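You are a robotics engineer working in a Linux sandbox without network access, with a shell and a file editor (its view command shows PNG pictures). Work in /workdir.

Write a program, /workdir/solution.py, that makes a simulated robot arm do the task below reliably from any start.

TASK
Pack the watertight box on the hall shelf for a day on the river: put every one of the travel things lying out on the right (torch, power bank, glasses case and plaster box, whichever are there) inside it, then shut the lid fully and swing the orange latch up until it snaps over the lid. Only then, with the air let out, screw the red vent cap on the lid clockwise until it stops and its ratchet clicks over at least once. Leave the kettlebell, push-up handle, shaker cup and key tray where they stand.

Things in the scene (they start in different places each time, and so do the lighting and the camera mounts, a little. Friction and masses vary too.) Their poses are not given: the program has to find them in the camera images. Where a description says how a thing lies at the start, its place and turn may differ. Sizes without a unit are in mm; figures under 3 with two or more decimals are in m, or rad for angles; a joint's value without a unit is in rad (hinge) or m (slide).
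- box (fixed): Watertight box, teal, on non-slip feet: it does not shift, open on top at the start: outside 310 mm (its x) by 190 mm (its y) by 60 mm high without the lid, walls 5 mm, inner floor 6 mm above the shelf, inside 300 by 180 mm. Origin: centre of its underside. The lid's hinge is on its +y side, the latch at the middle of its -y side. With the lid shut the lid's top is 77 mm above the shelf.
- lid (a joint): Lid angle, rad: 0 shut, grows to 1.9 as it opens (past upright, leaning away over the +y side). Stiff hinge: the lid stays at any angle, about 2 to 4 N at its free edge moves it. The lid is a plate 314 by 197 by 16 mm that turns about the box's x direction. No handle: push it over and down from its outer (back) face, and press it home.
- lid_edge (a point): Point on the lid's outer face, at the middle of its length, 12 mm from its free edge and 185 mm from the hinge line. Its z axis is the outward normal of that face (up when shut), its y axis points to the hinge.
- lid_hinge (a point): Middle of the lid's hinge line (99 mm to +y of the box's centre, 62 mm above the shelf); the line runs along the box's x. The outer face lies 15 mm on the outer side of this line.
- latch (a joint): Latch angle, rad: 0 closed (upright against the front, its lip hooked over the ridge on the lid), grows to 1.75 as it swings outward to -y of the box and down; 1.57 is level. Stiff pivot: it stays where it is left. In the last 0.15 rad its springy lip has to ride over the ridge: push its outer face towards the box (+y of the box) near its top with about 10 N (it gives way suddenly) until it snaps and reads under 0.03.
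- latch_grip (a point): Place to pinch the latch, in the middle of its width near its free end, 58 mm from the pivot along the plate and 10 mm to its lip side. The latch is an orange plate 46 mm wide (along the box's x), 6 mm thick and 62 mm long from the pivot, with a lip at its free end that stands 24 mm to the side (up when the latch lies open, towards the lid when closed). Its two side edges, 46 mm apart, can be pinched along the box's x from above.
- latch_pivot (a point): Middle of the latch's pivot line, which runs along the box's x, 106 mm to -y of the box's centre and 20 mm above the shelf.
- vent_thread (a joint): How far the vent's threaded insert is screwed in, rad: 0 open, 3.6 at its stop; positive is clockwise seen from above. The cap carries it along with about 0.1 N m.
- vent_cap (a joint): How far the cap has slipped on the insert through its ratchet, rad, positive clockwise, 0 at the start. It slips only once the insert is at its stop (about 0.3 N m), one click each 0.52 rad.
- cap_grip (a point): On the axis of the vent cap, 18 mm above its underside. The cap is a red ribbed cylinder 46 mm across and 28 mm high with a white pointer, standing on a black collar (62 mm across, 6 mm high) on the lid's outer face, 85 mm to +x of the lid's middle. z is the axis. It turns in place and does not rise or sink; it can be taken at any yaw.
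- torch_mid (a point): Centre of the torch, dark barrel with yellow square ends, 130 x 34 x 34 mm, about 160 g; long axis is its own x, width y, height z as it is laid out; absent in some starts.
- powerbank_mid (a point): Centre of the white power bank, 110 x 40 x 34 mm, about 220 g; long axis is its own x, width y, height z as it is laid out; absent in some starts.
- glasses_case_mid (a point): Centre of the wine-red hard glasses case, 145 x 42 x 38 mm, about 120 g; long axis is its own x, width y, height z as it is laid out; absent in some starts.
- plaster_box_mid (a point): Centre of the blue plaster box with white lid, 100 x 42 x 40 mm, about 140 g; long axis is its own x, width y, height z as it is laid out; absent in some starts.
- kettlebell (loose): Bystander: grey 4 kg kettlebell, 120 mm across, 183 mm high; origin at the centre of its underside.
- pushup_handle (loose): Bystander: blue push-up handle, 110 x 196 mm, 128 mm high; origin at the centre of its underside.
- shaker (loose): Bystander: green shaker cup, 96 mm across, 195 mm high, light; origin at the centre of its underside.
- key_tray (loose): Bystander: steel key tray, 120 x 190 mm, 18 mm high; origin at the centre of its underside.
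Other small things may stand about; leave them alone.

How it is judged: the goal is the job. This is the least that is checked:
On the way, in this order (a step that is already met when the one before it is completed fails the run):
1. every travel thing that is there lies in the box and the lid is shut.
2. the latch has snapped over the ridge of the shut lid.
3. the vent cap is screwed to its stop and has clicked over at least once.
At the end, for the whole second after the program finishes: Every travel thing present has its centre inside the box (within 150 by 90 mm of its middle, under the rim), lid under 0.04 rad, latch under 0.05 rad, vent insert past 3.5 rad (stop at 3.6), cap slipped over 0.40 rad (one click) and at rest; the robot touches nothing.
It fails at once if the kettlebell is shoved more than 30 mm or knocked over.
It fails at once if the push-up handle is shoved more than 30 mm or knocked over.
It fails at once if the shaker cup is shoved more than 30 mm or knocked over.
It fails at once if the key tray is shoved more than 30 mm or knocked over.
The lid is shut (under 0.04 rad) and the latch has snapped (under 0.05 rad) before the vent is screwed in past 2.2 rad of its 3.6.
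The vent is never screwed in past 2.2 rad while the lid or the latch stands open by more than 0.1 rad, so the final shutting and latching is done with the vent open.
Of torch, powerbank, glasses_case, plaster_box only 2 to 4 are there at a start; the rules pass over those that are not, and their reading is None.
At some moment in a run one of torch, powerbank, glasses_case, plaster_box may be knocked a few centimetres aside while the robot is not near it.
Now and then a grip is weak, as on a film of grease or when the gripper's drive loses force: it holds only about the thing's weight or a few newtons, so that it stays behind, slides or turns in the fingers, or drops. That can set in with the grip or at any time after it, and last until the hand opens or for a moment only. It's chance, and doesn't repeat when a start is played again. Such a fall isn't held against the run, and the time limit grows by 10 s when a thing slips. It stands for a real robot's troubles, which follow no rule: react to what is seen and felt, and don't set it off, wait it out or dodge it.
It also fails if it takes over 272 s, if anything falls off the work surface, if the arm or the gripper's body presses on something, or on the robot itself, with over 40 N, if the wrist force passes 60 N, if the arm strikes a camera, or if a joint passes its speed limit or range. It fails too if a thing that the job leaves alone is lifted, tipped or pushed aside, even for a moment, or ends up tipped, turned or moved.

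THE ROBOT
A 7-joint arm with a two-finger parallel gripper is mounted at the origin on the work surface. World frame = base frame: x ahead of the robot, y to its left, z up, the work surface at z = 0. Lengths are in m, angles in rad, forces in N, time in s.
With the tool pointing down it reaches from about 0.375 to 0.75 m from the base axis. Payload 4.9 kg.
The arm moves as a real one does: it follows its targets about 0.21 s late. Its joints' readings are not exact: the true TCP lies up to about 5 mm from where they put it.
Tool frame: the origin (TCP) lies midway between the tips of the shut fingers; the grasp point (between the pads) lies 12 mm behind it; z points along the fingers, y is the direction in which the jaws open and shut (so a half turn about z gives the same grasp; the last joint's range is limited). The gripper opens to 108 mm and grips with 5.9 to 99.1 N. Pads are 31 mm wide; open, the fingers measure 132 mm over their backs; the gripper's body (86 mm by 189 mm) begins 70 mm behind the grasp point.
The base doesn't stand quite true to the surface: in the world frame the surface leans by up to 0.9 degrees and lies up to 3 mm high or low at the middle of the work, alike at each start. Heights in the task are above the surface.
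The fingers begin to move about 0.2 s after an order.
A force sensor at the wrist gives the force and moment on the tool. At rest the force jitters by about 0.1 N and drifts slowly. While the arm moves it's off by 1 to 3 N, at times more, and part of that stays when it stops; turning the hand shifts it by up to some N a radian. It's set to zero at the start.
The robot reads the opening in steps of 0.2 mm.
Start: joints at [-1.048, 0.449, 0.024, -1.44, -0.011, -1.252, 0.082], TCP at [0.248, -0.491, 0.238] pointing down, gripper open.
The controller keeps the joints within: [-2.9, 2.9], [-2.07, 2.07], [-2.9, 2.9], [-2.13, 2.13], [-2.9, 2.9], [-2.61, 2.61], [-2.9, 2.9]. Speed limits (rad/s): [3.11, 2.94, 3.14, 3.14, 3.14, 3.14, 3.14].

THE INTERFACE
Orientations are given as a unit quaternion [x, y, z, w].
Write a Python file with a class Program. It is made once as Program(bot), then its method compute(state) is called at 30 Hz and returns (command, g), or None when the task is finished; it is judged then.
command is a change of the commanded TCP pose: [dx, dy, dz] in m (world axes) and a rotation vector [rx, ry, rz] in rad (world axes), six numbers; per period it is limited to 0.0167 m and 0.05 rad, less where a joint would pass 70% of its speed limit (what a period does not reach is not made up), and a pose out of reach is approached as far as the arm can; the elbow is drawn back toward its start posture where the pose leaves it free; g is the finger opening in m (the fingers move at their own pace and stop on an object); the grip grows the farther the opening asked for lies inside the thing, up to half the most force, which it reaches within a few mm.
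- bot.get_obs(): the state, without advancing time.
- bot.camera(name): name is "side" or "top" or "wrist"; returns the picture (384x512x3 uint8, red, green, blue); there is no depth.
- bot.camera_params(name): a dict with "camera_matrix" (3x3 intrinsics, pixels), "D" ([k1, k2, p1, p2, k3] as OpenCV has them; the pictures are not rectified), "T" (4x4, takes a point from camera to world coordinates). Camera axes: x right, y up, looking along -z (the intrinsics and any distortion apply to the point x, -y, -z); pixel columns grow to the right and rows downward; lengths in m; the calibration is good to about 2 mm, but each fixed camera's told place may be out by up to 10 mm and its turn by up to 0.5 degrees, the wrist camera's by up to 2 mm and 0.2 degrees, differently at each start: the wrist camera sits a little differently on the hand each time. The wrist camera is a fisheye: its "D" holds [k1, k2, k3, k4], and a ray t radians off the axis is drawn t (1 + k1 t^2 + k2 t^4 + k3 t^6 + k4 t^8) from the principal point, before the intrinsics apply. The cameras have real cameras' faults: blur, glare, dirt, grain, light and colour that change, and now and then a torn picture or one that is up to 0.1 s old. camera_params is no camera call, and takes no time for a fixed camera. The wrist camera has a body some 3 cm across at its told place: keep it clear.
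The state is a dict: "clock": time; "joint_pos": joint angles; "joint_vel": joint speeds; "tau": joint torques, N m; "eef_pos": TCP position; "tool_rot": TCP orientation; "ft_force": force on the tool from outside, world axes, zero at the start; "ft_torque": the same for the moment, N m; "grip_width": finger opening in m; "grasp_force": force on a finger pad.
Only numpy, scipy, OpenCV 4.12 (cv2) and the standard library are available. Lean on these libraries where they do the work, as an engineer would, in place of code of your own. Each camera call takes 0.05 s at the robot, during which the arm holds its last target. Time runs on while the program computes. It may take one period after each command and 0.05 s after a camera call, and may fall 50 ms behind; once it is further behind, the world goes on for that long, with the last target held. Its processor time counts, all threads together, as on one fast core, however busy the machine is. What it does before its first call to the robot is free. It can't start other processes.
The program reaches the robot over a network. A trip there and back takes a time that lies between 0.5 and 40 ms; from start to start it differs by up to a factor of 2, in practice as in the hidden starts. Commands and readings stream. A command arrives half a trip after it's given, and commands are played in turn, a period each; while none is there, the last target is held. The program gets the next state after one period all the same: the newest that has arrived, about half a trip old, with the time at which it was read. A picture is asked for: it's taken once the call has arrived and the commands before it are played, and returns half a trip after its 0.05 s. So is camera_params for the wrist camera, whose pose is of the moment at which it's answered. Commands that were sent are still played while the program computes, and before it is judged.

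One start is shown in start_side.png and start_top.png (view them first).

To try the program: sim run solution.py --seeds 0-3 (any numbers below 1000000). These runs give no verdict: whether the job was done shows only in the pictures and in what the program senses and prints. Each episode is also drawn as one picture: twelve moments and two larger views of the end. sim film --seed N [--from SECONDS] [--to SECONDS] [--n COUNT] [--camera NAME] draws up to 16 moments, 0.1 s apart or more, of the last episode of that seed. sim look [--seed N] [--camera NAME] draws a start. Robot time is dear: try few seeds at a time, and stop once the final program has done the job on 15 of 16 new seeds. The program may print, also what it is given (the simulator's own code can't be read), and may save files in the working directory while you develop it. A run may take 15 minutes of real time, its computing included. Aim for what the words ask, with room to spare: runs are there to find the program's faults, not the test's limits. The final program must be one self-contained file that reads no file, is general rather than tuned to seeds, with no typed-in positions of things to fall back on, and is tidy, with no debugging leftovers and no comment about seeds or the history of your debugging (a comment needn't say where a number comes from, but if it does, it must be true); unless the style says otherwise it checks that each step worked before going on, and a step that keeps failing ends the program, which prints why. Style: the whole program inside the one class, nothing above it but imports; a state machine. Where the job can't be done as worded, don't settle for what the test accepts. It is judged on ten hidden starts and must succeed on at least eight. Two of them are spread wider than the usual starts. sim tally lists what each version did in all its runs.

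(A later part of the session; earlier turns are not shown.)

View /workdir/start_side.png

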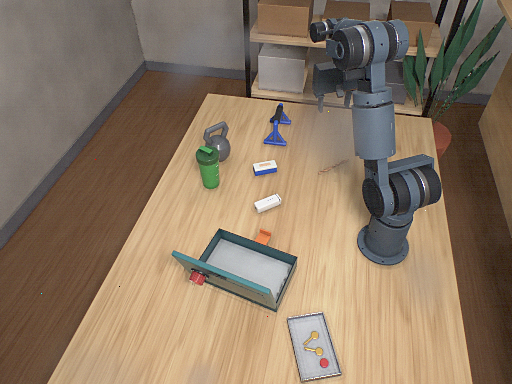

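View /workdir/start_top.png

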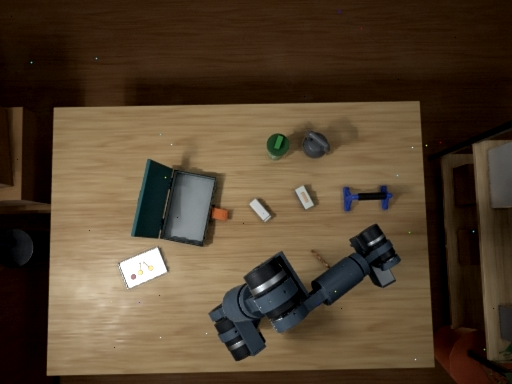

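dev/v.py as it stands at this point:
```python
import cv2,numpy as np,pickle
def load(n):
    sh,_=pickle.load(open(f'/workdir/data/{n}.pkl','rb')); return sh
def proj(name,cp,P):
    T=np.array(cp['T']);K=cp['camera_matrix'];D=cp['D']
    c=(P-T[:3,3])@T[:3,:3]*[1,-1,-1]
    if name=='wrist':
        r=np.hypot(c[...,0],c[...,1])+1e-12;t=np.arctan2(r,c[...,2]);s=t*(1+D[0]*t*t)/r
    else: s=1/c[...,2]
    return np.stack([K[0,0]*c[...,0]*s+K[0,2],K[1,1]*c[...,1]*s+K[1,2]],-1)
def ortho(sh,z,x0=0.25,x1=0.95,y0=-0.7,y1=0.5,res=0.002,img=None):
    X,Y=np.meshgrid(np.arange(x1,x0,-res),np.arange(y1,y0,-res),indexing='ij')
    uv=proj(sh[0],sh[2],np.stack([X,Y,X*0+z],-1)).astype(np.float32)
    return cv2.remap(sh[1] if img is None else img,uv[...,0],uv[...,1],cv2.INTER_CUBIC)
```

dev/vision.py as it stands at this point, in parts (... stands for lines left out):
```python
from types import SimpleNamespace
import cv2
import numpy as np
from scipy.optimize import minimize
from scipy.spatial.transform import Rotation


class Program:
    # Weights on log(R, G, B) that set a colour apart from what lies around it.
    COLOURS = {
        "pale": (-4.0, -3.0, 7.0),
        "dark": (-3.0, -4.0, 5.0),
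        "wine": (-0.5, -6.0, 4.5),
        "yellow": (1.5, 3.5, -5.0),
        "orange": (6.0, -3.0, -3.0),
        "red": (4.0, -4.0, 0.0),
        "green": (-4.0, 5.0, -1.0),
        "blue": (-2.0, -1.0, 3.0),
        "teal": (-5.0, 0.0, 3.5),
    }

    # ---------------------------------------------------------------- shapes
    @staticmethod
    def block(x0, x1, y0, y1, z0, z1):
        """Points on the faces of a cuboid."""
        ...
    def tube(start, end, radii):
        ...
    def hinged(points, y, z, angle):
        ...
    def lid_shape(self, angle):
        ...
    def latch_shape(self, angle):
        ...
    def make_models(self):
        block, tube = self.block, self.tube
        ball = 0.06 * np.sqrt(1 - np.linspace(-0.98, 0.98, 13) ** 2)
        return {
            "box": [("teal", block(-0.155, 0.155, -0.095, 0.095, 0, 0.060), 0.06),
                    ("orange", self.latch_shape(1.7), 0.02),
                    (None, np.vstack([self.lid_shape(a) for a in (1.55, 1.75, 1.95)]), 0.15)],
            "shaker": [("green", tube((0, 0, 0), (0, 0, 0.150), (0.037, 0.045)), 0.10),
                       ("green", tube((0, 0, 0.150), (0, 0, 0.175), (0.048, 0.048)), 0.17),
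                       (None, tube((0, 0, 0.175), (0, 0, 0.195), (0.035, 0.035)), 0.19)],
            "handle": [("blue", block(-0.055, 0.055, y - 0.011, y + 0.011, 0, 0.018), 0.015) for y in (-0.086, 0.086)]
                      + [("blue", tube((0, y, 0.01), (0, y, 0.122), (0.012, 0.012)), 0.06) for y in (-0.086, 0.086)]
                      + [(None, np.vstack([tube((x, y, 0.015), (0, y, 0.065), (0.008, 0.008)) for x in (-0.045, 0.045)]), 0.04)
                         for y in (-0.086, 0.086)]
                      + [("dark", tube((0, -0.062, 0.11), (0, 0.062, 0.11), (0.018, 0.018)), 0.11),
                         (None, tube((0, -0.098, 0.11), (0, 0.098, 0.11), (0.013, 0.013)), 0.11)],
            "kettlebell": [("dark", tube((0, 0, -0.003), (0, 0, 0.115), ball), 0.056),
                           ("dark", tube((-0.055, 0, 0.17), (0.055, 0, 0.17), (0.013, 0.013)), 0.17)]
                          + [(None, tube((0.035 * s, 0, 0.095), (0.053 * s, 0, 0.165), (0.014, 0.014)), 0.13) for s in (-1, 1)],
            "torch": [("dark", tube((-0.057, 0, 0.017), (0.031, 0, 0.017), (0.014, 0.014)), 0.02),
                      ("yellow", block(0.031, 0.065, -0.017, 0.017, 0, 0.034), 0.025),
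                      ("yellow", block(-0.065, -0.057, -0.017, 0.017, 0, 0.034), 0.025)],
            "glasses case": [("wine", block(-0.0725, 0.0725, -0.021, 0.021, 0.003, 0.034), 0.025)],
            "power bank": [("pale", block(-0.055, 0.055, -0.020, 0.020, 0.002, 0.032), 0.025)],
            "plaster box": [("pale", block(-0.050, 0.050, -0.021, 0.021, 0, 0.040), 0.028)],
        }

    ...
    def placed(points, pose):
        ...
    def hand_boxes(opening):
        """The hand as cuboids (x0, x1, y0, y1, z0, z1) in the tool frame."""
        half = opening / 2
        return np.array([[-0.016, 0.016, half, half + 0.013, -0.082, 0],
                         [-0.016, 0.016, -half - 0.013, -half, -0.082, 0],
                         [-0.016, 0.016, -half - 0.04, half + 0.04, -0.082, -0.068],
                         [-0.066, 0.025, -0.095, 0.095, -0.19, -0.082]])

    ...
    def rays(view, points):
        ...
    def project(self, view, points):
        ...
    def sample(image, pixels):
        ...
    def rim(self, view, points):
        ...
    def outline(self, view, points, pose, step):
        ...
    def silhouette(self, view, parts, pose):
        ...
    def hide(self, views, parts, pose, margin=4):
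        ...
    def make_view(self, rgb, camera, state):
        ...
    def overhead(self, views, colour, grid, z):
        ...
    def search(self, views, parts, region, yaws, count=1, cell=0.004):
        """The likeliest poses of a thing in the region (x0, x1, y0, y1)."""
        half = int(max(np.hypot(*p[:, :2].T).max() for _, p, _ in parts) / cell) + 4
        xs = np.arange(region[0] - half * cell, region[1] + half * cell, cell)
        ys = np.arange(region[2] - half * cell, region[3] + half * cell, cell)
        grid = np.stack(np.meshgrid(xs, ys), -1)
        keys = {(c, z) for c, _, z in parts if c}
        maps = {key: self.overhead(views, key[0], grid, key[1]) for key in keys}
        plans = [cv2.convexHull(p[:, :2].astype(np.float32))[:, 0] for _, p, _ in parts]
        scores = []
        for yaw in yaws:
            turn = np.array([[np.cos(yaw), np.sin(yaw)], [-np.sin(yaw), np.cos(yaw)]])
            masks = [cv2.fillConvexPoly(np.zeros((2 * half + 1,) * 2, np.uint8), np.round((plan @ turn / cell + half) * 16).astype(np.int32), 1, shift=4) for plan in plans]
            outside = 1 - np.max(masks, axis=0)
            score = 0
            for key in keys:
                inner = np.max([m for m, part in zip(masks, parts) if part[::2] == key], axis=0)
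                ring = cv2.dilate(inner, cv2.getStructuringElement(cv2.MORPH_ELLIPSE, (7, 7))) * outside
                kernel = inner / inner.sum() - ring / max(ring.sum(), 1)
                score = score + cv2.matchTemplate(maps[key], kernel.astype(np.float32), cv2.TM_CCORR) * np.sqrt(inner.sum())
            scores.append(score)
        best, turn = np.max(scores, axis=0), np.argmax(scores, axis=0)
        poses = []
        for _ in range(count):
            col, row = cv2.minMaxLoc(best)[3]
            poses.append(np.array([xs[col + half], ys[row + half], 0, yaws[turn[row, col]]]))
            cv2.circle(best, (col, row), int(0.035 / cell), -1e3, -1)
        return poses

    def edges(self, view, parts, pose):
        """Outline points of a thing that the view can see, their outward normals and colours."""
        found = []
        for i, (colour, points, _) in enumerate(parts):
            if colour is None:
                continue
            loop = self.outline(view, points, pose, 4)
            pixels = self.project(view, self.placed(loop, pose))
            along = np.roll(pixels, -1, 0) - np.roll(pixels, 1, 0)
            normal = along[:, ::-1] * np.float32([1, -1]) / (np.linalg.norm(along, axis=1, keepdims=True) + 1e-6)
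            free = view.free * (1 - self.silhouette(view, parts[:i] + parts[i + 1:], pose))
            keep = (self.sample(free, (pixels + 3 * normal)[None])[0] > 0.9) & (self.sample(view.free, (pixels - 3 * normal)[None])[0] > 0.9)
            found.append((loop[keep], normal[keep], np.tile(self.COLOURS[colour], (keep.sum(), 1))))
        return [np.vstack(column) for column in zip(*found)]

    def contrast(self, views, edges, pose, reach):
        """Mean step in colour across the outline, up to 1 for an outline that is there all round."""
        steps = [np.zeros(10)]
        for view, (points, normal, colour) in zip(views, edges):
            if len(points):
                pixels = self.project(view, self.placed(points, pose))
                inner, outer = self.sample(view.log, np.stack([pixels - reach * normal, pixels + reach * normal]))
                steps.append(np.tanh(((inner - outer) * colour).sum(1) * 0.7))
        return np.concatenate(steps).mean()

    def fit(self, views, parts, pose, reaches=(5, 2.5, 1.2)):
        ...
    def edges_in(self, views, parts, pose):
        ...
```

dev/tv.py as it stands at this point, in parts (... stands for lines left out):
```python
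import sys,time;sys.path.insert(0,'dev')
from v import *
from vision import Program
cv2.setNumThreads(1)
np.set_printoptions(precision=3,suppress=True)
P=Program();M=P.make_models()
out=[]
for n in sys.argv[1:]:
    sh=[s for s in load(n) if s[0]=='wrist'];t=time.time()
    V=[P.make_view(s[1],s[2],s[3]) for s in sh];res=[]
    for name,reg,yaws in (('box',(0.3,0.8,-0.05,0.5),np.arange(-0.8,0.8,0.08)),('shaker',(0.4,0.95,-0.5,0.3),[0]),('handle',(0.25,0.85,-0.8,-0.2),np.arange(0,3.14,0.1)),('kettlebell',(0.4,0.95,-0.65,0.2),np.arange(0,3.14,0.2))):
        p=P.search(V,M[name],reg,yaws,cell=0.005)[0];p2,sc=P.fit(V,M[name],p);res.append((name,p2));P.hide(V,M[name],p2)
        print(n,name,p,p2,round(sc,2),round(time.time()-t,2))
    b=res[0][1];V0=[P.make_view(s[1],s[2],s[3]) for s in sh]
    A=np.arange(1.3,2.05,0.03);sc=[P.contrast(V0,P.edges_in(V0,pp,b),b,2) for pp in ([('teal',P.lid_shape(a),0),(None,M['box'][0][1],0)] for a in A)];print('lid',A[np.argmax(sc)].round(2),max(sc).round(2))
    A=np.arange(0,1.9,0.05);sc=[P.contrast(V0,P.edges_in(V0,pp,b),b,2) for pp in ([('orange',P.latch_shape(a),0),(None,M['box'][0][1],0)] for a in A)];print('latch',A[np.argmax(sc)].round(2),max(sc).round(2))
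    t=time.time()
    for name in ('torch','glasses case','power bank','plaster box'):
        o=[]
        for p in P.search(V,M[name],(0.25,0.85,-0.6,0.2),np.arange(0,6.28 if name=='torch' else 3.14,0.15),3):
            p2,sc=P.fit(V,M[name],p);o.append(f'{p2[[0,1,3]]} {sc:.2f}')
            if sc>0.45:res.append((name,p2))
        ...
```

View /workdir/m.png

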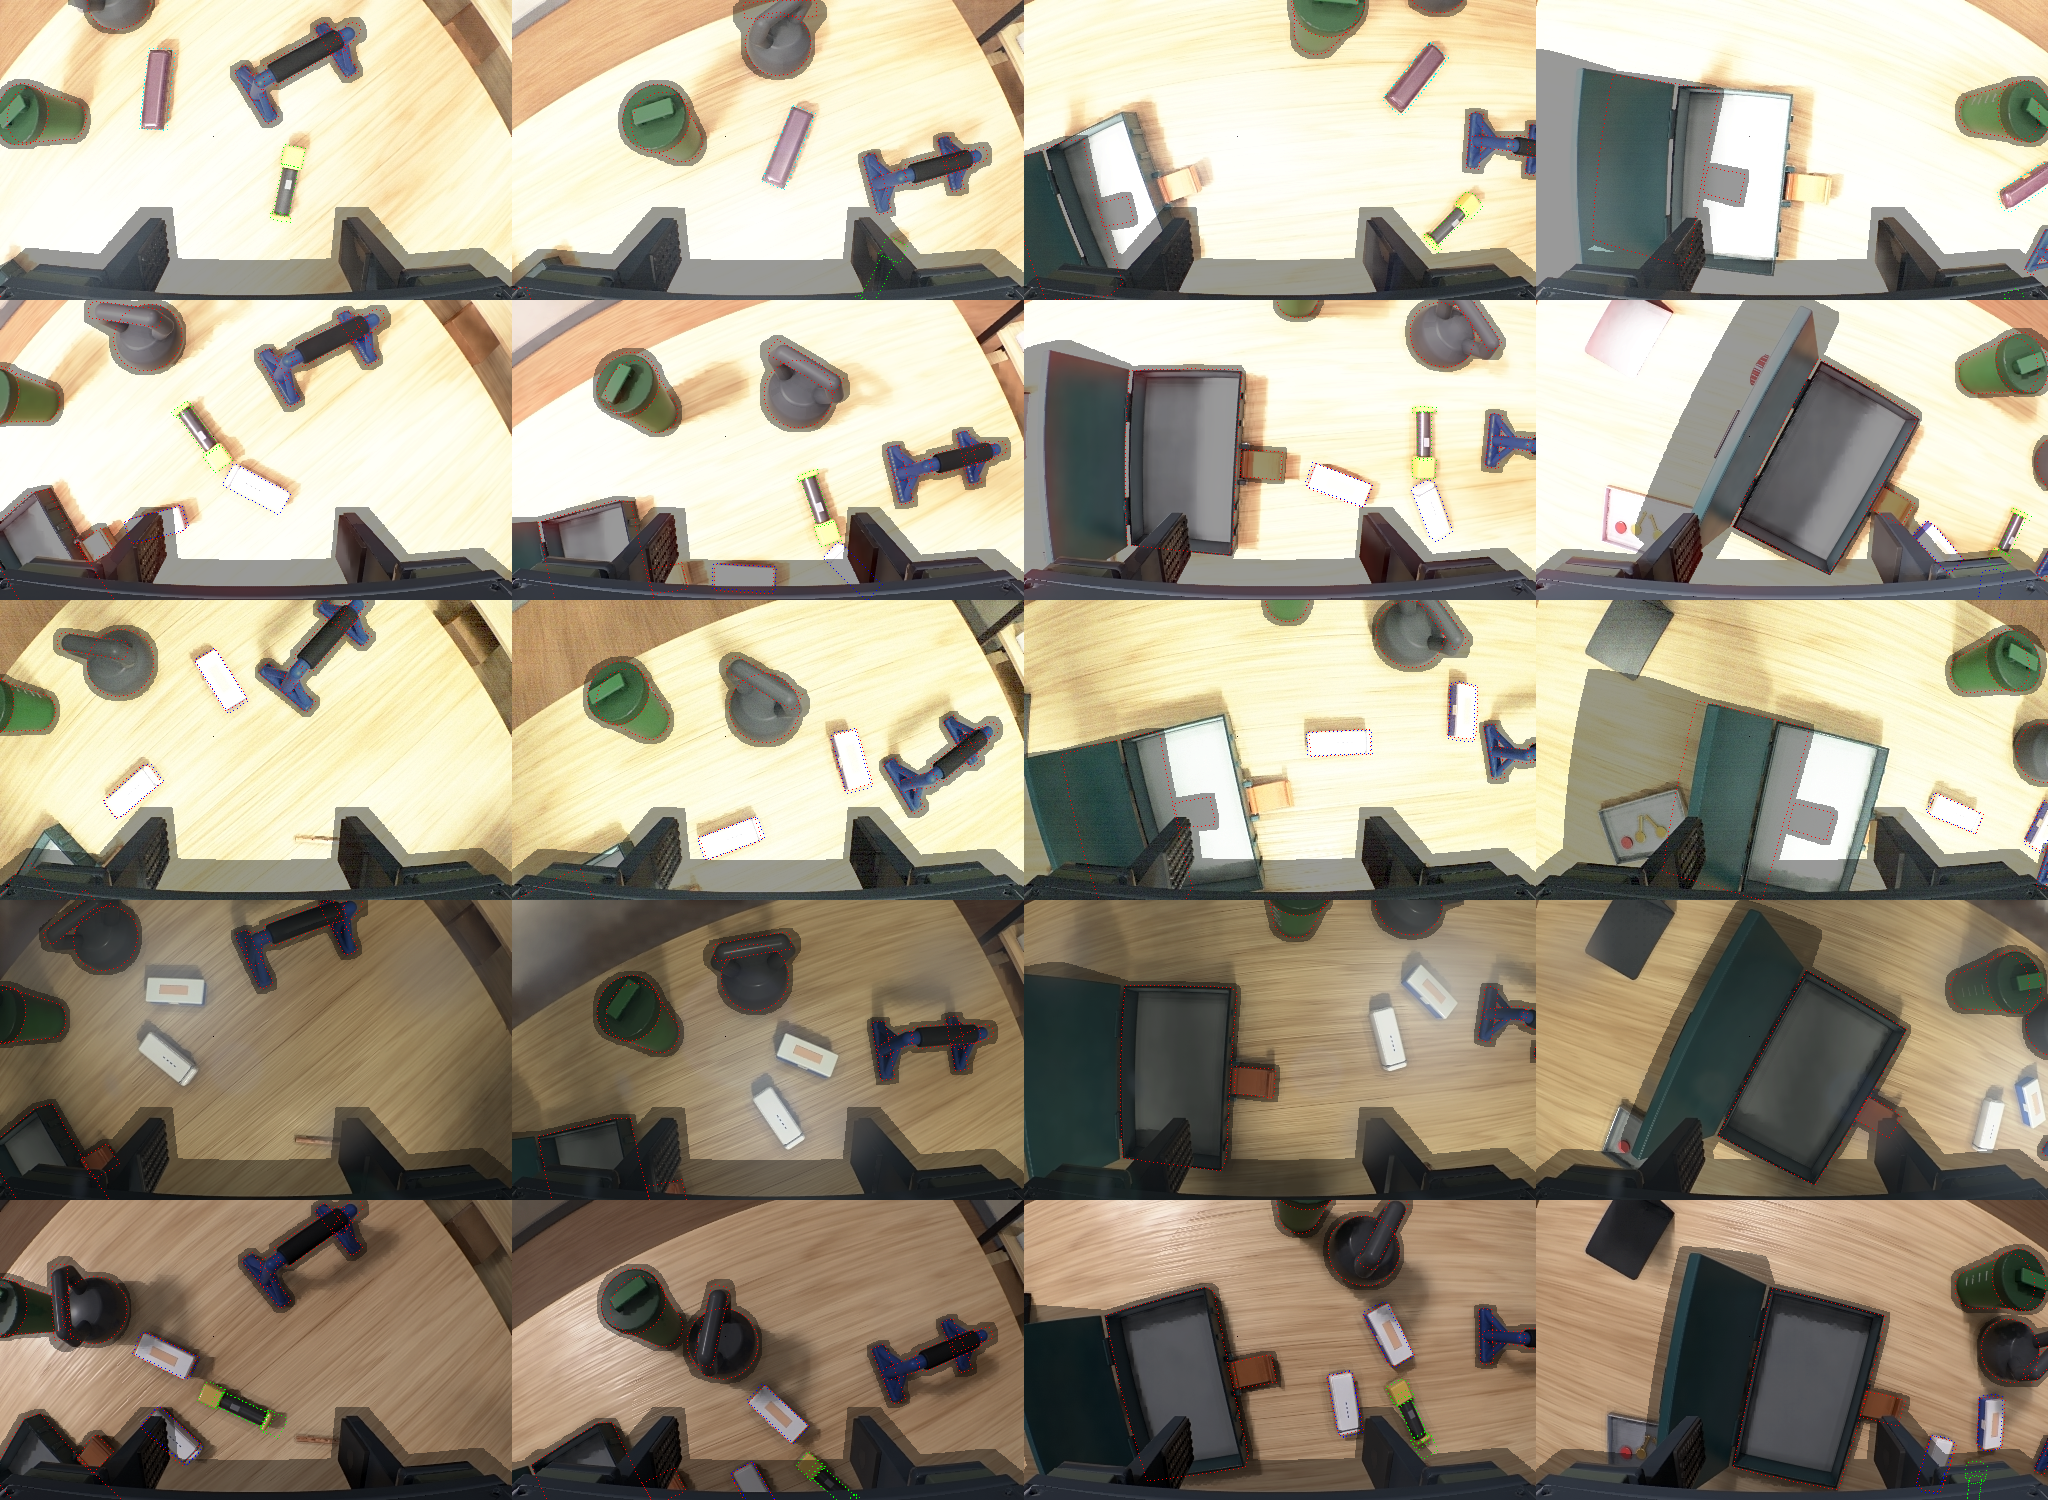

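```bash
cd /workdir; python3 - <<'E'
s=open('dev/vision.py').read()
s=s.replace('"pale": (-4.0, -3.0, 7.0)','"white": (-2.5, -2.0, 7.5)').replace('"pale"','"white"')
s=s.replace('''[("teal", block(-0.155, 0.155, -0.095, 0.095, 0, 0.060), 0.06),
                    ("orange"''','''[("teal", block(-0.155, 0.155, y, y + 0.005, 0.006, 0.060), 0.055) for y in (-0.095, 0.090)]
                   + [("teal", block(x, x + 0.005, -0.095, 0.095, 0.006, 0.060), 0.055) for x in (-0.155, 0.150)]
                   + [("orange"''')
s=s.replace('"teal": (-5.0, 0.0, 3.5)','"teal": (-4.0, -0.5, 1.5)')
s=s.replace("int(0.035 / cell)","int(0.02 / cell)")
s=s.replace("[-0.016, 0.016, -half - 0.04, half + 0.04, -0.082, -0.068],","[-0.016, 0.016, half, half + 0.04, -0.082, -0.068],\n                         [-0.016, 0.016, -half - 0.04, -half, -0.082, -0.068],").replace("[-0.066, 0.025,","[-0.066, 0.023,")
open('dev/vision.py','w').write(s)
s=open('dev/tv.py').read()
s=s.replace("np.arange(-0.8,0.8,0.08)","np.arange(-0.8,0.8,0.04)").replace("p=P.search(V,M[name],reg,yaws,cell=0.005)[0];p2,sc=P.fit(V,M[name],p)","ps=P.search(V,M[name],reg,yaws,3,cell=0.005);fs=[P.fit(V,M[name],p) for p in ps];p=[round(f[1].item(),2) for f in fs];p2,sc=max(fs,key=lambda f:f[1])")
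s=s.replace("    A=np.arange(1.3","    #").replace("    A=np.arange(0,1.9","    #")
open('dev/tv.py','w').write(s)
E
python3 dev/tv.py b0 b24 b35 b18 b22 b1 b4 b8 b13 b15 b20 b23 b26 b29 a0 a1 a2 a3 a4 a5 | grep -v -e handle -e shaker -e kettle
python3 -c "
import sys;sys.path.insert(0,'dev')
from v import *
from scipy.spatial.transform import Rotation as R
for s in load('b1')[2:]:
    o=s[3];print(R.from_quat(o['tool_rot']).inv().apply(s[2]['T'][:3,3]-o['eef_pos']).round(4))"
```

```text
b0 box [0.21, 0.54, 0.03] [0.464 0.263 0.    0.221] 0.54 0.36
   torch [ 0.366 -0.384  5.383] 0.55 [ 0.35  -0.363  2.243] 0.45 [ 0.366 -0.384  5.378] 0.55 0.13
   glasses case [ 0.644 -0.317  2.351] 0.59 [ 0.644 -0.317  2.352] 0.59 [ 0.644 -0.317  2.352] 0.59 0.19
   power bank [ 0.309 -0.277  1.568] 0.19 [ 0.403  0.172 -0.055] -0.00 [ 0.795 -0.317  0.601] -0.01 0.25
   plaster box [0.403 0.155 0.271] 0.01 [ 0.732 -0.227 -0.068] 0.09 [ 0.789 -0.316  0.799] -0.01 0.31
b24 box [0.2, 0.19, 0.04] [ 0.527  0.078  0.    -0.17 ] 0.2 0.39
   torch [ 0.524 -0.323  3.064] 0.52 [ 0.552 -0.325  6.224] 0.40 [0.476 0.02  6.105] 0.29 0.12
   glasses case [0.502 0.124 2.972] 0.08 [0.449 0.132 2.976] 0.08 [ 0.591 -0.01   2.969] 0.40 0.18
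   power bank [ 0.393 -0.335  0.378] 0.60 [ 0.463 -0.15   1.114] 0.62 [ 0.393 -0.335  0.381] 0.60 0.24
   plaster box [ 0.461 -0.153  1.119] 0.64 [ 0.397 -0.336  0.377] 0.40 [ 0.42  -0.327  0.386] 0.18 0.29
b35 box [0.64, 0.32, 0.64] [0.44  0.105 0.    0.1  ] 0.64 0.37
   torch [ 0.585 -0.4    6.143] 0.22 [ 0.546 -0.173  1.052] 0.12 [0.58  0.052 6.225] 0.08 0.13
   glasses case [0.566 0.133 1.856] 0.00 [0.422 0.137 0.271] 0.00 [0.502 0.168 0.364] 0.01 0.19
   power bank [ 0.536 -0.16   1.529] 0.64 [ 0.578 -0.414  2.986] 0.59 [ 0.536 -0.16   1.529] 0.64 0.25
   plaster box [ 0.578 -0.413  3.003] 0.67 [ 0.536 -0.161  1.523] 0.61 [ 0.537 -0.145  1.53 ] 0.44 0.31
b18 box [0.6, 0.59, 0.6] [ 0.508  0.131  0.    -0.184] 0.6 0.37
   torch [0.368 0.24  1.185] 0.00 [0.367 0.059 2.968] 0.25 [0.385 0.114 4.651] 0.02 0.12
   glasses case [0.384 0.189 1.416] 0.07 [0.665 0.051 1.385] 0.23 [0.508 0.148 2.516] 0.01 0.19
   power bank [0.578 0.061 3.087] 0.03 [0.635 0.037 2.761] -0.02 [0.644 0.124 1.413] -0.01 0.26
   plaster box [0.586 0.056 3.279] 0.03 [0.613 0.052 2.963] 0.14 [0.649 0.143 1.418] -0.01 0.34
b22 box [0.6, 0.6, 0.6] [0.487 0.133 0.    0.089] 0.6 0.37
   torch [ 0.391 -0.288  0.417] 0.65 [ 0.369 -0.298  3.576] 0.47 [ 0.48  -0.257  3.413] 0.23 0.11
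   glasses case [0.629 0.154 1.657] 0.39 [ 0.347 -0.306  0.572] 0.28 [ 0.346 -0.295  0.377] 0.29 0.17
   power bank [ 0.426 -0.163  0.113] 0.80 [ 0.544 -0.252  0.419] 0.78 [ 0.426 -0.162  0.112] 0.80 0.23
   plaster box [ 0.429 -0.162  0.126] 0.70 [ 0.543 -0.252  0.41 ] 0.90 [ 0.429 -0.162  0.124] 0.70 0.28
b1 box [0.77, 0.77, 0.77] [0.574 0.057 0.    0.084] 0.77 0.38
   torch [0.45  0.001 4.909] 0.17 [0.644 0.159 0.099] 0.00 [0.44  0.08  1.652] 0.22 0.11
   glasses case [ 0.419 -0.239  0.432] 0.69 [ 0.419 -0.239  0.432] 0.68 [ 0.419 -0.239  0.43 ] 0.69 0.18
   power bank [ 0.488 -0.418 -0.077] 0.85 [ 0.615 -0.214  2.665] 0.75 [ 0.488 -0.418 -0.078] 0.85 0.24
   plaster box [ 0.495 -0.419  3.05 ] 0.61 [ 0.613 -0.213  2.666] 0.85 [ 0.495 -0.419 -0.088] 0.61 0.3
b4 box [0.61, 0.31, 0.61] [ 0.521  0.129  0.    -0.212] 0.61 0.38
   torch [ 0.643 -0.146  1.042] 0.64 [ 0.632 -0.165  4.196] 0.49 [0.389 0.103 4.592] 0.13 0.12
   glasses case [0.371 0.187 1.84 ] 0.08 [ 0.627 -0.191  1.035] 0.26 [0.45  0.207 3.083] 0.03 0.18
   power bank [ 0.356 -0.324  2.335] 0.73 [ 0.547 -0.228  0.457] 0.70 [ 0.356 -0.324  2.334] 0.73 0.23
   plaster box [ 0.357 -0.325  2.32 ] 0.65 [ 0.548 -0.226  0.465] 0.82 [ 0.357 -0.325  2.322] 0.65 0.28
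b8 box [0.67, 0.67, 0.67] [ 0.491  0.054  0.    -0.026] 0.67 0.38
   torch [ 0.401 -0.014  3.065] 0.19 [ 0.602 -0.02  -0.043] 0.13 [0.351 0.014 4.626] 0.15 0.12
   glasses case [ 0.653 -0.297  0.379] 0.79 [ 0.653 -0.297  0.379] 0.79 [ 0.653 -0.297  0.381] 0.79 0.19
   power bank [ 0.444 -0.202  1.583] 0.68 [ 0.557 -0.381  0.362] 0.67 [ 0.443 -0.202  1.585] 0.68 0.25
   plaster box [ 0.444 -0.205  1.568] 0.76 [ 0.556 -0.383  0.397] 0.46 [ 0.444 -0.206  1.565] 0.76 0.31
b13 box [0.63, 0.63, 0.32] [ 0.514  0.185  0.    -0.107] 0.63 0.37
   torch [ 0.685 -0.124  2.357] 0.68 [ 0.704 -0.142  5.49 ] 0.51 [0.598 0.077 6.179] 0.08 0.12
   glasses case [0.67  0.208 1.098] 0.12 [0.41  0.179 1.587] 0.00 [ 0.707 -0.164  2.319] 0.33 0.19
   power bank [ 0.469 -0.384  2.94 ] 0.86 [ 0.366 -0.325 -0.067] 0.67 [ 0.469 -0.384  2.939] 0.86 0.24
   plaster box [ 0.472 -0.386  2.931] 0.64 [ 0.364 -0.325  3.069] 0.85 [ 0.472 -0.386  2.932] 0.64 0.29
b15 box [0.75, 0.75, 0.75] [ 0.582  0.084  0.    -0.169] 0.75 0.37
   torch [ 0.541 -0.283  1.98 ] 0.14 [ 0.547 -0.375  2.313] 0.16 [0.472 0.022 2.958] 0.22 0.12
   glasses case [ 0.55  -0.316  1.642] 0.69 [ 0.55  -0.316  1.641] 0.69 [ 0.55  -0.316  1.643] 0.69 0.18
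   power bank [ 0.547 -0.182  1.903] 0.75 [ 0.547 -0.182  1.908] 0.75 [ 0.547 -0.182  1.904] 0.75 0.24
   plaster box [ 0.547 -0.18   1.888] 0.59 [ 0.547 -0.181  1.89 ] 0.59 [ 0.547 -0.18   1.891] 0.59 0.3
b20 box [0.75, 0.75, 0.75] [ 0.569  0.148  0.    -0.136] 0.75 0.37
   torch [ 0.603 -0.261  0.343] 0.19 [ 0.678 -0.29   6.183] 0.16 [ 0.587 -0.263  3.148] 0.17 0.13
   glasses case [ 0.63  -0.275  3.013] 0.77 [ 0.63  -0.275  3.012] 0.77 [ 0.63  -0.275  3.01 ] 0.77 0.19
   power bank [ 0.476 -0.341  2.735] 0.87 [ 0.488 -0.347  2.713] 0.54 [ 0.466 -0.337  2.735] 0.65 0.26
   plaster box [ 0.477 -0.343  2.73 ] 0.69 [ 0.497 -0.352  2.703] 0.40 [ 0.478 -0.344  2.728] 0.69 0.32
b23 box [0.62, 0.62, 0.62] [ 0.513  0.233  0.    -0.179] 0.62 0.36
   torch [ 0.522 -0.404  6.099] 0.61 [ 0.498 -0.399  2.968] 0.52 [ 0.451 -0.181  1.51 ] 0.23 0.13
   glasses case [ 0.456 -0.223  1.581] 0.73 [ 0.455 -0.223  1.58 ] 0.73 [ 0.455 -0.209  1.59 ] 0.56 0.19
   power bank [ 0.42  -0.514  1.759] 0.09 [0.43  0.19  2.966] 0.00 [ 0.482 -0.535  0.21 ] 0.06 0.25
   plaster box [ 0.475 -0.597 -0.058] 0.10 [ 0.418 -0.504  1.833] 0.09 [0.431 0.189 2.949] 0.00 0.31
b26 box [0.66, 0.66, 0.66] [0.445 0.129 0.    0.092] 0.66 0.37
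   torch [ 0.519 -0.27   3.5  ] 0.59 [ 0.541 -0.262  0.343] 0.41 [0.35  0.071 4.663] 0.02 0.12
   glasses case [ 0.613 -0.054  0.117] 0.66 [ 0.613 -0.054  0.119] 0.66 [ 0.613 -0.054  0.118] 0.66 0.18
   power bank [ 0.647 -0.232  0.117] 0.71 [ 0.491 -0.101  0.434] 0.65 [ 0.647 -0.233  0.116] 0.71 0.24
   plaster box [ 0.495 -0.099  0.426] 0.73 [ 0.648 -0.232  0.126] 0.55 [ 0.648 -0.232  0.13 ] 0.55 0.31
b29 box [0.65, 0.12, 0.08] [ 0.453  0.25   0.    -0.094] 0.65 0.37
   torch [0.551 0.165 6.455] 0.06 [0.536 0.134 6.046] 0.15 [0.593 0.182 4.576] 0.03 0.11
   glasses case [ 0.348 -0.292  0.633] 0.21 [0.536 0.144 3.25 ] 0.21 [0.416 0.159 3.113] 0.26 0.17
   power bank [ 0.526 -0.353  0.784] 0.87 [ 0.359 -0.273  0.422] 0.68 [ 0.526 -0.353  0.787] 0.87 0.22
   plaster box [ 0.526 -0.352  0.805] 0.73 [ 0.358 -0.274  0.453] 0.76 [ 0.528 -0.35   0.794] 0.72 0.28
a0 box [0.57, 0.57, 0.04] [0.465 0.264 0.    0.216] 0.57 0.34
   torch [ 0.362 -0.383  5.387] 0.43 [ 0.346 -0.363  2.231] 0.32 [ 0.659 -0.339  2.662] 0.15 0.12
   glasses case [ 0.636 -0.384  0.661] 0.12 [ 0.722 -0.309  0.384] 0.03 [ 0.626 -0.363  0.222] 0.08 0.19
   power bank [ 0.745 -0.088  1.869] -0.01 [ 0.752 -0.14   2.249] 0.02 [ 0.76  -0.183  0.111] 0.01 0.24
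   plaster box [ 0.738 -0.044  1.571] 0.07 [ 0.743 -0.122  1.83 ] -0.01 [ 0.746 -0.14   0.302] 0.06 0.29
a1 box [0.74, 0.74, 0.1] [0.573 0.057 0.    0.081] 0.74 0.34
   torch [0.44  0.091 1.578] 0.27 [0.443 0.02  4.793] 0.14 [0.65  0.16  0.098] 0.00 0.11
   glasses case [ 0.416 -0.238  0.454] 0.50 [ 0.416 -0.238  0.456] 0.50 [ 0.416 -0.238  0.45 ] 0.51 0.18
   power bank [ 0.487 -0.418 -0.063] 0.82 [ 0.487 -0.418 -0.061] 0.82 [ 0.463 -0.416 -0.061] 0.50 0.23
   plaster box [ 0.486 -0.418  3.047] 0.57 [ 0.486 -0.417 -0.095] 0.57 [ 0.486 -0.417  3.048] 0.57 0.29
a2 box [0.57, 0.31, 0.57] [ 0.487  0.236  0.    -0.174] 0.57 0.37
   torch [ 0.385 -0.057  1.655] 0.16 [0.626 0.153 4.663] 0.01 [0.58  0.122 6.086] 0.03 0.13
   glasses case [ 0.418 -0.103  2.247] 0.51 [ 0.419 -0.102  2.201] 0.48 [ 0.418 -0.103  2.251] 0.51 0.18
   power bank [ 0.429 -0.419  2.966] 0.76 [ 0.429 -0.419  2.965] 0.76 [ 0.443 -0.421  2.958] 0.54 0.24
   plaster box [ 0.428 -0.423  2.99 ] 0.47 [ 0.428 -0.423  2.992] 0.47 [ 0.428 -0.423  2.993] 0.47 0.3
a3 box [0.61, 0.12, 0.62] [0.478 0.221 0.    0.035] 0.62 0.36
   torch [ 0.429 -0.271  4.137] 0.67 [ 0.442 -0.252  0.996] 0.51 [0.621 0.184 4.729] 0.23 0.12
   glasses case [ 0.57  -0.401  0.835] 0.70 [ 0.557 -0.414  0.826] 0.58 [ 0.568 -0.403  0.833] 0.71 0.18
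   power bank [0.585 0.241 1.586] 0.31 [0.373 0.193 1.508] 0.07 [0.343 0.202 1.509] 0.02 0.23
   plaster box [0.583 0.244 1.58 ] 0.31 [0.583 0.25  1.583] 0.30 [0.359 0.201 1.826] 0.04 0.28
a4 box [0.69, 0.7, 0.7] [ 0.52   0.125  0.    -0.199] 0.7 0.36
   torch [ 0.642 -0.144  1.047] 0.61 [ 0.631 -0.164  4.196] 0.46 [0.38  0.11  4.793] 0.08 0.11
   glasses case [0.388 0.168 1.442] 0.16 [ 0.626 -0.189  1.032] 0.26 [ 0.622 -0.167  0.738] 0.17 0.18
   power bank [ 0.352 -0.324  2.306] 0.60 [ 0.548 -0.225  0.474] 0.72 [ 0.341 -0.312  2.299] 0.50 0.23
   plaster box [ 0.546 -0.226  0.472] 0.80 [ 0.354 -0.328  2.278] 0.53 [ 0.546 -0.226  0.47 ] 0.80 0.3
a5 box [0.61, 0.61, 0.61] [ 0.479  0.116  0.    -0.177] 0.61 0.36
   torch [ 0.411 -0.465  5.025] 0.67 [ 0.403 -0.44   1.888] 0.47 [ 0.699 -0.244  2.131] 0.04 0.12
   glasses case [0.579 0.154 3.049] 0.12 [0.456 0.18  2.796] 0.12 [0.463 0.177 2.792] 0.12 0.17
   power bank [0.602 0.072 1.293] 0.02 [0.351 0.149 1.33 ] 0.10 [0.567 0.043 3.428] 0.02 0.23
   plaster box [0.601 0.061 1.398] 0.05 [0.558 0.09  2.843] 0.09 [0.375 0.161 1.571] 0.04 0.29
[ 0.083   0.0011 -0.1891]
[ 0.0831  0.001  -0.189 ]
[ 0.0829  0.001  -0.1891]
[ 0.0831  0.001  -0.189 ]
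```

```bash
cd /workdir; cat > dev/tb.py <<'E'
import sys,time;sys.path.insert(0,'dev')
from v import *
from vision import Program
cv2.setNumThreads(1)
np.set_printoptions(precision=3,suppress=True)
P=Program();P.COLOURS['teal']=(-4,-1,2);M=P.make_models();block=P.block
walls=M['box'][:5]+[('teal',P.lid_shape(1.75),0.12)]
solid=[('teal',block(-.155,.155,-.095,.095,0,.06),0.06),M['box'][4],M['box'][5]]
for n in 'b0 b24 b35 b18 b22 b1 b4 b8 b13 b15 b20 b23 b26 b29 a0 a1 a2 a3 a4 a5'.split():
    sh=[s for s in load(n) if s[0]=='wrist'];t=time.time()
    V=[P.make_view(s[1],s[2],s[3]) for s in sh];print(n)
    for m in (walls,solid[:2]+walls[-1:]):
        ps=P.search(V,m,(0.3,0.8,-0.05,0.5),np.arange(-0.8,0.8,0.04),4,cell=0.005)
        fs=[P.fit(V,solid,p,(6,3,1.5)) for p in ps]
        print('   ',*[f'{f[0][[0,1,3]]} {f[1]:.2f}/{P.contrast(V,P.edges_in(V,M["box"],f[0]),f[0],1.5):.2f}' for f in fs])
E
python3 dev/tb.py
```

```text
b0
    [0.441 0.412 0.101] 0.25/0.06 [0.431 0.45  0.2  ] 0.33/0.25 [0.441 0.412 0.101] 0.25/0.06 [0.454 0.323 0.197] 0.31/0.19
    [0.441 0.414 0.102] 0.25/0.06 [0.432 0.45  0.199] 0.33/0.25 [0.441 0.413 0.101] 0.25/0.06 [0.418 0.456 0.393] 0.23/0.06
b24
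    [ 0.534  0.117 -0.159] 0.47/0.26 [ 0.533  0.108 -0.166] 0.50/0.39 [ 0.535  0.117 -0.16 ] 0.47/0.25 [ 0.533  0.108 -0.165] 0.50/0.39
    [ 0.533  0.108 -0.166] 0.50/0.39 [ 0.544  0.172 -0.174] 0.33/0.17 [ 0.533  0.108 -0.165] 0.50/0.38 [ 0.535  0.117 -0.16 ] 0.47/0.26
b35
    [0.44  0.114 0.097] 0.53/0.35 [0.44  0.114 0.097] 0.52/0.36 [0.567 0.208 0.444] 0.07/0.03 [0.573 0.208 0.397] 0.07/0.03
    [0.433 0.202 0.072] 0.31/0.19 [0.428 0.294 0.067] 0.50/0.29 [0.5   0.246 0.107] 0.00/-0.06 [0.429 0.294 0.064] 0.50/0.28
b18
    [ 0.509  0.13  -0.186] 0.77/0.55 [ 0.517  0.172 -0.188] 0.41/0.21 [ 0.511  0.14  -0.187] 0.63/0.36 [ 0.511  0.14  -0.187] 0.63/0.36
    [ 0.509  0.13  -0.186] 0.77/0.55 [ 0.511  0.14  -0.187] 0.63/0.36 [ 0.517  0.172 -0.188] 0.41/0.21 [ 0.537  0.259 -0.227] 0.19/0.06
b22
    [0.488 0.13  0.092] 0.72/0.48 [0.488 0.13  0.093] 0.72/0.47 [0.488 0.13  0.09 ] 0.73/0.46 [0.488 0.13  0.092] 0.72/0.47
    [0.488 0.129 0.09 ] 0.73/0.45 [0.488 0.13  0.091] 0.73/0.47 [0.488 0.13  0.093] 0.72/0.48 [ 0.489  0.311 -0.078] 0.36/0.14
b1
    [0.575 0.059 0.082] 0.77/0.71 [0.575 0.059 0.082] 0.77/0.71 [0.57  0.107 0.076] 0.39/0.27 [0.575 0.059 0.081] 0.77/0.71
    [0.57  0.107 0.076] 0.39/0.28 [0.575 0.058 0.082] 0.78/0.72 [0.575 0.059 0.081] 0.77/0.71 [0.618 0.188 0.175] 0.05/-0.02
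b4
    [ 0.522  0.129 -0.206] 0.77/0.53 [ 0.522  0.129 -0.207] 0.77/0.53 [ 0.522  0.129 -0.206] 0.78/0.53 [ 0.522  0.129 -0.207] 0.77/0.53
    [ 0.522  0.129 -0.208] 0.77/0.53 [ 0.522  0.129 -0.205] 0.77/0.54 [ 0.502  0.28  -0.262] 0.03/-0.06 [ 0.488  0.324 -0.345] 0.16/0.06
b8
    [ 0.492  0.056 -0.024] 0.78/0.59 [ 0.492  0.056 -0.024] 0.78/0.59 [ 0.492  0.055 -0.024] 0.78/0.60 [ 0.492  0.056 -0.024] 0.78/0.59
    [ 0.492  0.055 -0.023] 0.78/0.60 [ 0.492  0.055 -0.024] 0.78/0.59 [ 0.492  0.056 -0.024] 0.78/0.60 [ 0.494  0.142 -0.018] 0.26/0.13
b13
    [ 0.515  0.183 -0.105] 0.75/0.59 [ 0.515  0.183 -0.104] 0.75/0.58 [ 0.515  0.183 -0.103] 0.75/0.58 [ 0.521  0.244 -0.092] 0.42/0.23
    [ 0.521  0.244 -0.093] 0.42/0.24 [ 0.515  0.183 -0.104] 0.75/0.58 [ 0.515  0.183 -0.103] 0.75/0.58 [ 0.526  0.29  -0.112] 0.34/0.19
b15
    [ 0.583  0.087 -0.168] 0.77/0.63 [ 0.583  0.087 -0.168] 0.77/0.61 [ 0.583  0.087 -0.169] 0.77/0.64 [ 0.432  0.237 -0.287] 0.10/0.04
    [ 0.653  0.19  -0.121] 0.03/0.00 [ 0.654  0.188 -0.055] 0.03/0.00 [ 0.521  0.242 -0.159] 0.02/-0.02 [ 0.6    0.198 -0.159] 0.20/0.13
b20
    [ 0.569  0.147 -0.136] 0.87/0.73 [ 0.569  0.147 -0.136] 0.87/0.74 [ 0.423  0.297 -0.329] 0.09/0.03 [ 0.556  0.061 -0.149] 0.18/0.15
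    [ 0.569  0.147 -0.136] 0.86/0.73 [ 0.569  0.147 -0.136] 0.87/0.73 [ 0.569  0.147 -0.136] 0.86/0.73 [ 0.644  0.248 -0.102] 0.02/0.01
b23
    [ 0.425  0.346 -0.25 ] 0.05/0.02 [ 0.345  0.355 -0.22 ] 0.11/0.04 [ 0.533  0.329 -0.192] 0.23/0.12 [ 0.429  0.356 -0.266] 0.05/0.02
    [ 0.53   0.316 -0.185] 0.25/0.14 [ 0.534  0.329 -0.199] 0.23/0.12 [0.557 0.442 0.088] 0.14/0.03 [ 0.425  0.346 -0.25 ] 0.05/0.02
b26
    [0.446 0.128 0.094] 0.74/0.62 [0.446 0.128 0.092] 0.74/0.62 [0.506 0.19  0.978] 0.07/0.03 [0.446 0.128 0.092] 0.75/0.62
    [ 0.451  0.296 -0.118] 0.08/-0.04 [ 0.47   0.28  -0.237] 0.08/-0.01 [0.435 0.319 0.051] 0.46/0.21 [0.446 0.128 0.093] 0.74/0.62
b29
    [ 0.455  0.252 -0.101] 0.70/0.52 [ 0.462  0.312 -0.116] 0.39/0.21 [ 0.455  0.252 -0.101] 0.71/0.53 [ 0.412  0.372 -0.172] 0.14/0.03
    [ 0.462  0.312 -0.116] 0.39/0.21 [ 0.455  0.252 -0.105] 0.70/0.52 [ 0.469  0.368 -0.135] 0.34/0.13 [ 0.455  0.252 -0.105] 0.71/0.52
a0
    [0.574 0.435 0.254] 0.08/0.03 [0.601 0.485 0.202] 0.20/0.13 [0.547 0.476 0.56 ] 0.08/0.02 [0.436 0.413 0.178] 0.24/0.12
    [0.455 0.433 0.406] 0.07/0.01 [0.494 0.415 0.246] 0.03/0.01 [0.437 0.407 0.179] 0.24/0.13 [0.574 0.436 0.255] 0.08/0.03
a1
    [0.574 0.057 0.08 ] 0.73/0.69 [0.57  0.102 0.083] 0.34/0.18 [0.574 0.057 0.081] 0.73/0.70 [0.574 0.057 0.081] 0.73/0.69
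    [0.574 0.057 0.081] 0.73/0.69 [0.57  0.103 0.084] 0.35/0.18 [0.574 0.057 0.081] 0.73/0.69 [0.57  0.102 0.085] 0.35/0.18
a2
    [ 0.506  0.332 -0.211] 0.33/0.16 [ 0.507  0.332 -0.206] 0.33/0.16 [ 0.507  0.332 -0.207] 0.33/0.16 [ 0.565  0.321 -0.198] 0.09/0.03
    [ 0.507  0.332 -0.208] 0.33/0.16 [ 0.507  0.332 -0.204] 0.33/0.16 [ 0.484  0.214 -0.175] 0.50/0.28 [ 0.484  0.215 -0.175] 0.50/0.28
a3
    [0.478 0.226 0.031] 0.80/0.54 [0.478 0.317 0.011] 0.27/0.14 [0.479 0.226 0.031] 0.80/0.54 [0.578 0.266 0.739] 0.08/0.04
    [0.478 0.226 0.032] 0.81/0.55 [0.478 0.226 0.031] 0.80/0.55 [0.478 0.226 0.032] 0.80/0.54 [0.482 0.171 0.016] 0.31/0.16
a4
    [ 0.52   0.125 -0.197] 0.84/0.64 [ 0.52   0.125 -0.197] 0.83/0.63 [ 0.52   0.125 -0.197] 0.83/0.63 [ 0.52   0.125 -0.197] 0.84/0.63
    [ 0.52   0.125 -0.196] 0.83/0.63 [ 0.52   0.125 -0.197] 0.83/0.63 [ 0.53   0.177 -0.193] 0.40/0.23 [ 0.52   0.125 -0.197] 0.83/0.63
a5
    [ 0.49   0.179 -0.182] 0.20/0.20 [ 0.479  0.116 -0.181] 0.68/0.54 [ 0.49   0.179 -0.18 ] 0.20/0.20 [ 0.479  0.116 -0.181] 0.68/0.54
    [ 0.494  0.155 -0.052] 0.14/0.07 [ 0.487  0.162 -0.175] 0.27/0.11 [ 0.487  0.162 -0.179] 0.26/0.11 [ 0.522  0.276 -0.433] 0.22/0.06
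```

```bash
cd /workdir; python3 - <<'E'
s=open('dev/vision.py').read()
i=s.index('    def contrast')
s=s[:i].replace('"teal": (-4.0, -0.5, 1.5)','"teal": (-4.0, -1.0, 2.0)')+'''    def contrast(self, views, edges, poses, reach):
        """For each pose the mean step in colour across the outline: 1 if it is there all round."""
        steps = [np.zeros((len(poses), 10))]
        for view, (points, normal, colour) in zip(views, edges):
            if len(points):
                world = np.vstack([self.placed(points, pose) for pose in poses])
                pixels = self.project(view, world).reshape(len(poses), -1, 2)
                step = self.sample(view.log, pixels - reach * normal) - self.sample(view.log, pixels + reach * normal)
                steps.append(np.tanh(0.7 * np.einsum("pnc,nc->pn", step, colour)))
        return np.hstack(steps).mean(1)

    def fit(self, views, parts, pose):
        """Slide and turn the outline onto the pictures; returns the pose and its contrast."""
        size = max(np.hypot(*p[:, :2].T).max() for _, p, _ in parts)
        unit = 0.001 * np.array([[1, 0, 0, 0], [0, 1, 0, 0], [0, 0, 0, 1 / size]])
        poses = pose + 3.0 * np.mgrid[-4:5, -4:5, -2:3].reshape(3, -1).T @ unit
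        edges = [self.edges(view, parts, pose, 9) for view in views]
        pose = poses[self.contrast(views, edges, poses, 2.5).argmax()]
        edges = [self.edges(view, parts, pose, 4) for view in views]
        best = minimize(lambda d: -self.contrast(views, edges, [pose + d @ unit], 1.5)[0], np.zeros(3), method="Nelder-Mead",
                        options={"initial_simplex": np.vstack([np.zeros(3), 2 * np.eye(3)]), "xatol": 0.15, "fatol": 1})
        return pose + best.x @ unit, -best.fun
'''
s=s.replace("def edges(self, view, parts, pose):","def edges(self, view, parts, pose, step):").replace("self.outline(view, points, pose, 4)","self.outline(view, points, pose, step)")
open('dev/vision.py','w').write(s)
E
cat > dev/tb.py <<'E'
import sys,time;sys.path.insert(0,'dev')
from v import *
from vision import Program
cv2.setNumThreads(1)
np.set_printoptions(precision=3,suppress=True)
P=Program();M=P.make_models();block=P.block
walls=M['box']
solid=[('teal',block(-.155,.155,-.095,.095,0,.06),0.06),M['box'][4],M['box'][5]]
for n in 'b0 b24 b35 b18 b22 b1 b4 b8 b13 b15 b20 b23 b26 b29 a0 a1 a2 a3 a4 a5'.split():
    sh=[s for s in load(n) if s[0]=='wrist'];t=time.time()
    V=[P.make_view(s[1],s[2],s[3]) for s in sh];print(n)
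    for m in (walls,solid):
        t=time.time()
        ps=P.search(V,m,(0.3,0.8,-0.05,0.5),np.arange(-0.8,0.8,0.04),4,cell=0.005)
        fs=[P.fit(V,walls,p) for p in ps]
        print('   ',*[f'{f[0][[0,1,3]]} {f[1]:.2f}' for f in fs],round(time.time()-t,2))
E
python3 dev/tb.py
```

```text
b0
    [0.456 0.298 0.236] 0.22 [0.464 0.263 0.221] 0.53 [0.534 0.449 0.708] 0.02 [0.468 0.248 0.234] 0.21 0.35
    [0.441 0.387 0.064] 0.06 [0.502 0.37  0.617] 0.01 [0.487 0.393 0.357] -0.01 [0.49  0.38  0.348] -0.01 0.33
b24
    [ 0.527  0.079 -0.17 ] 0.21 [ 0.531  0.101 -0.159] 0.27 [ 0.533  0.112 -0.175] 0.46 [ 0.533  0.111 -0.166] 0.41 0.36
    [ 0.543  0.172 -0.166] 0.18 [ 0.531  0.101 -0.159] 0.27 [ 0.527  0.079 -0.17 ] 0.21 [ 0.533  0.112 -0.177] 0.46 0.37
b35
    [0.441 0.106 0.099] 0.59 [0.468 0.109 0.087] 0.29 [ 0.479  0.101 -0.123] 0.05 [0.441 0.106 0.092] 0.57 0.36
    [0.464 0.27  0.362] 0.01 [0.477 0.2   0.245] 0.02 [0.5  0.23 0.43] -0.00 [0.468 0.272 0.149] 0.02 0.34
b18
    [ 0.508  0.132 -0.183] 0.58 [ 0.508  0.132 -0.188] 0.58 [ 0.508  0.132 -0.182] 0.57 [ 0.544  0.122 -0.474] 0.05 0.37
    [ 0.508  0.132 -0.184] 0.57 [ 0.508  0.132 -0.186] 0.58 [ 0.502  0.098 -0.19 ] 0.21 [ 0.502  0.099 -0.19 ] 0.22 0.37
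b22
    [0.487 0.133 0.09 ] 0.58 [0.487 0.133 0.089] 0.58 [0.487 0.133 0.087] 0.57 [ 0.54   0.129 -0.225] 0.05 0.37
    [0.488 0.123 0.086] 0.47 [0.487 0.133 0.088] 0.57 [0.492 0.079 0.085] 0.18 [ 0.485  0.262 -0.025] 0.10 0.37
b1
    [0.575 0.057 0.082] 0.73 [0.575 0.057 0.082] 0.73 [0.576 0.041 0.087] 0.37 [0.575 0.057 0.082] 0.73 0.37
    [0.576 0.041 0.087] 0.37 [0.575 0.057 0.082] 0.73 [0.577 0.025 0.083] 0.26 [ 0.717  0.472 -0.698] 0.03 0.36
b4
    [ 0.521  0.129 -0.211] 0.55 [ 0.52   0.124 -0.197] 0.57 [ 0.52   0.125 -0.196] 0.56 [0.462 0.124 0.277] 0.04 0.37
    [ 0.521  0.129 -0.213] 0.55 [ 0.514  0.096 -0.202] 0.24 [ 0.513  0.091 -0.207] 0.25 [0.631 0.081 0.786] 0.02 0.36
b8
    [ 0.491  0.054 -0.026] 0.65 [ 0.491  0.054 -0.028] 0.66 [ 0.491  0.054 -0.025] 0.65 [ 0.491  0.054 -0.026] 0.65 0.37
    [ 0.491  0.055 -0.029] 0.63 [ 0.491  0.054 -0.026] 0.65 [ 0.489 -0.004 -0.046] 0.18 [ 0.489  0.006 -0.044] 0.20 0.37
b13
    [ 0.514  0.184 -0.107] 0.60 [ 0.514  0.184 -0.105] 0.60 [ 0.515  0.195 -0.1  ] 0.43 [ 0.514  0.184 -0.106] 0.62 0.36
    [ 0.514  0.184 -0.107] 0.60 [ 0.511  0.158 -0.1  ] 0.27 [ 0.517  0.208 -0.095] 0.34 [ 0.514  0.184 -0.107] 0.61 0.37
b15
    [ 0.582  0.084 -0.168] 0.72 [ 0.578  0.093 -0.267] 0.34 [ 0.582  0.083 -0.166] 0.69 [ 0.585  0.099 -0.166] 0.36 0.37
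    [ 0.582  0.084 -0.169] 0.72 [ 0.579  0.067 -0.165] 0.33 [ 0.75   0.501 -0.157] 0.15 [ 0.483  0.264 -0.625] 0.01 0.34
b20
    [ 0.569  0.148 -0.136] 0.74 [ 0.569  0.148 -0.138] 0.74 [ 0.569  0.148 -0.136] 0.74 [ 0.569  0.148 -0.137] 0.75 0.38
    [ 0.569  0.148 -0.137] 0.75 [ 0.565  0.123 -0.134] 0.27 [ 0.565  0.122 -0.135] 0.28 [ 0.569  0.148 -0.136] 0.74 0.36
b23
    [ 0.513  0.233 -0.178] 0.62 [ 0.513  0.233 -0.18 ] 0.62 [ 0.513  0.233 -0.179] 0.61 [ 0.354  0.361 -0.287] 0.07 0.35
    [0.587 0.387 0.78 ] 0.03 [0.621 0.367 0.695] 0.01 [ 0.513  0.233 -0.179] 0.62 [0.6   0.349 0.712] 0.02 0.35
b26
    [0.445 0.129 0.093] 0.64 [ 0.46   0.148 -0.066] 0.16 [0.445 0.129 0.092] 0.63 [ 0.489  0.129 -0.257] 0.03 0.35
    [ 0.46   0.148 -0.066] 0.16 [0.445 0.129 0.094] 0.63 [0.48  0.132 0.093] 0.27 [0.494 0.255 0.341] 0.00 0.37
b29
    [ 0.453  0.251 -0.096] 0.61 [ 0.491  0.248 -0.371] 0.11 [ 0.5    0.241 -0.45 ] 0.09 [ 0.453  0.25  -0.095] 0.61 0.34
    [ 0.445  0.245 -0.208] 0.23 [ 0.486  0.217 -0.397] 0.05 [ 0.481  0.243 -0.3  ] 0.11 [ 0.453  0.243 -0.186] 0.22 0.34
a0
    [0.465 0.264 0.217] 0.52 [0.469 0.249 0.22 ] 0.17 [0.54  0.467 0.614] 0.03 [0.584 0.486 0.328] 0.06 0.32
    [ 0.494  0.464 -0.821] 0.01 [ 0.496  0.448 -0.29 ] 0.02 [ 0.484  0.468 -0.565] 0.01 [ 0.48   0.494 -0.685] 0.01 0.31
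a1
    [0.573 0.057 0.081] 0.70 [0.572 0.076 0.088] 0.37 [0.751 0.434 0.02 ] 0.09 [0.573 0.057 0.081] 0.69 0.34
    [ 0.749  0.487 -0.204] 0.08 [ 0.743  0.476 -0.484] 0.01 [0.573 0.057 0.081] 0.70 [ 0.738  0.452 -0.44 ] 0.03 0.31
a2
    [ 0.488  0.236 -0.181] 0.53 [ 0.489  0.243 -0.185] 0.47 [ 0.488  0.236 -0.18 ] 0.50 [ 0.488  0.236 -0.182] 0.52 0.34
    [ 0.484  0.216 -0.179] 0.28 [ 0.475  0.166 -0.153] 0.18 [ 0.489  0.243 -0.189] 0.47 [ 0.501  0.218 -0.135] 0.05 0.34
a3
    [0.478 0.221 0.035] 0.57 [0.477 0.221 0.035] 0.57 [ 0.529  0.226 -0.285] 0.08 [0.478 0.222 0.036] 0.56 0.35
    [ 0.474  0.201 -0.101] 0.10 [0.478 0.221 0.035] 0.58 [0.479 0.221 0.031] 0.55 [0.481 0.14  0.022] 0.16 0.35
a4
    [ 0.52   0.125 -0.2  ] 0.64 [ 0.519  0.125 -0.198] 0.63 [ 0.52   0.125 -0.201] 0.60 [ 0.51   0.129 -0.067] 0.15 0.36
    [ 0.52   0.125 -0.2  ] 0.64 [ 0.519  0.125 -0.202] 0.64 [ 0.75   0.49  -0.228] 0.14 [ 0.714  0.496 -0.365] 0.05 0.32
a5
    [ 0.479  0.118 -0.185] 0.57 [ 0.479  0.116 -0.18 ] 0.53 [ 0.532  0.098 -0.581] 0.07 [ 0.462  0.121 -0.191] 0.35 0.35
    [ 0.496  0.189 -0.001] 0.06 [ 0.496  0.173 -0.094] 0.13 [0.495 0.188 0.126] 0.03 [ 0.479  0.117 -0.183] 0.55 0.35
```

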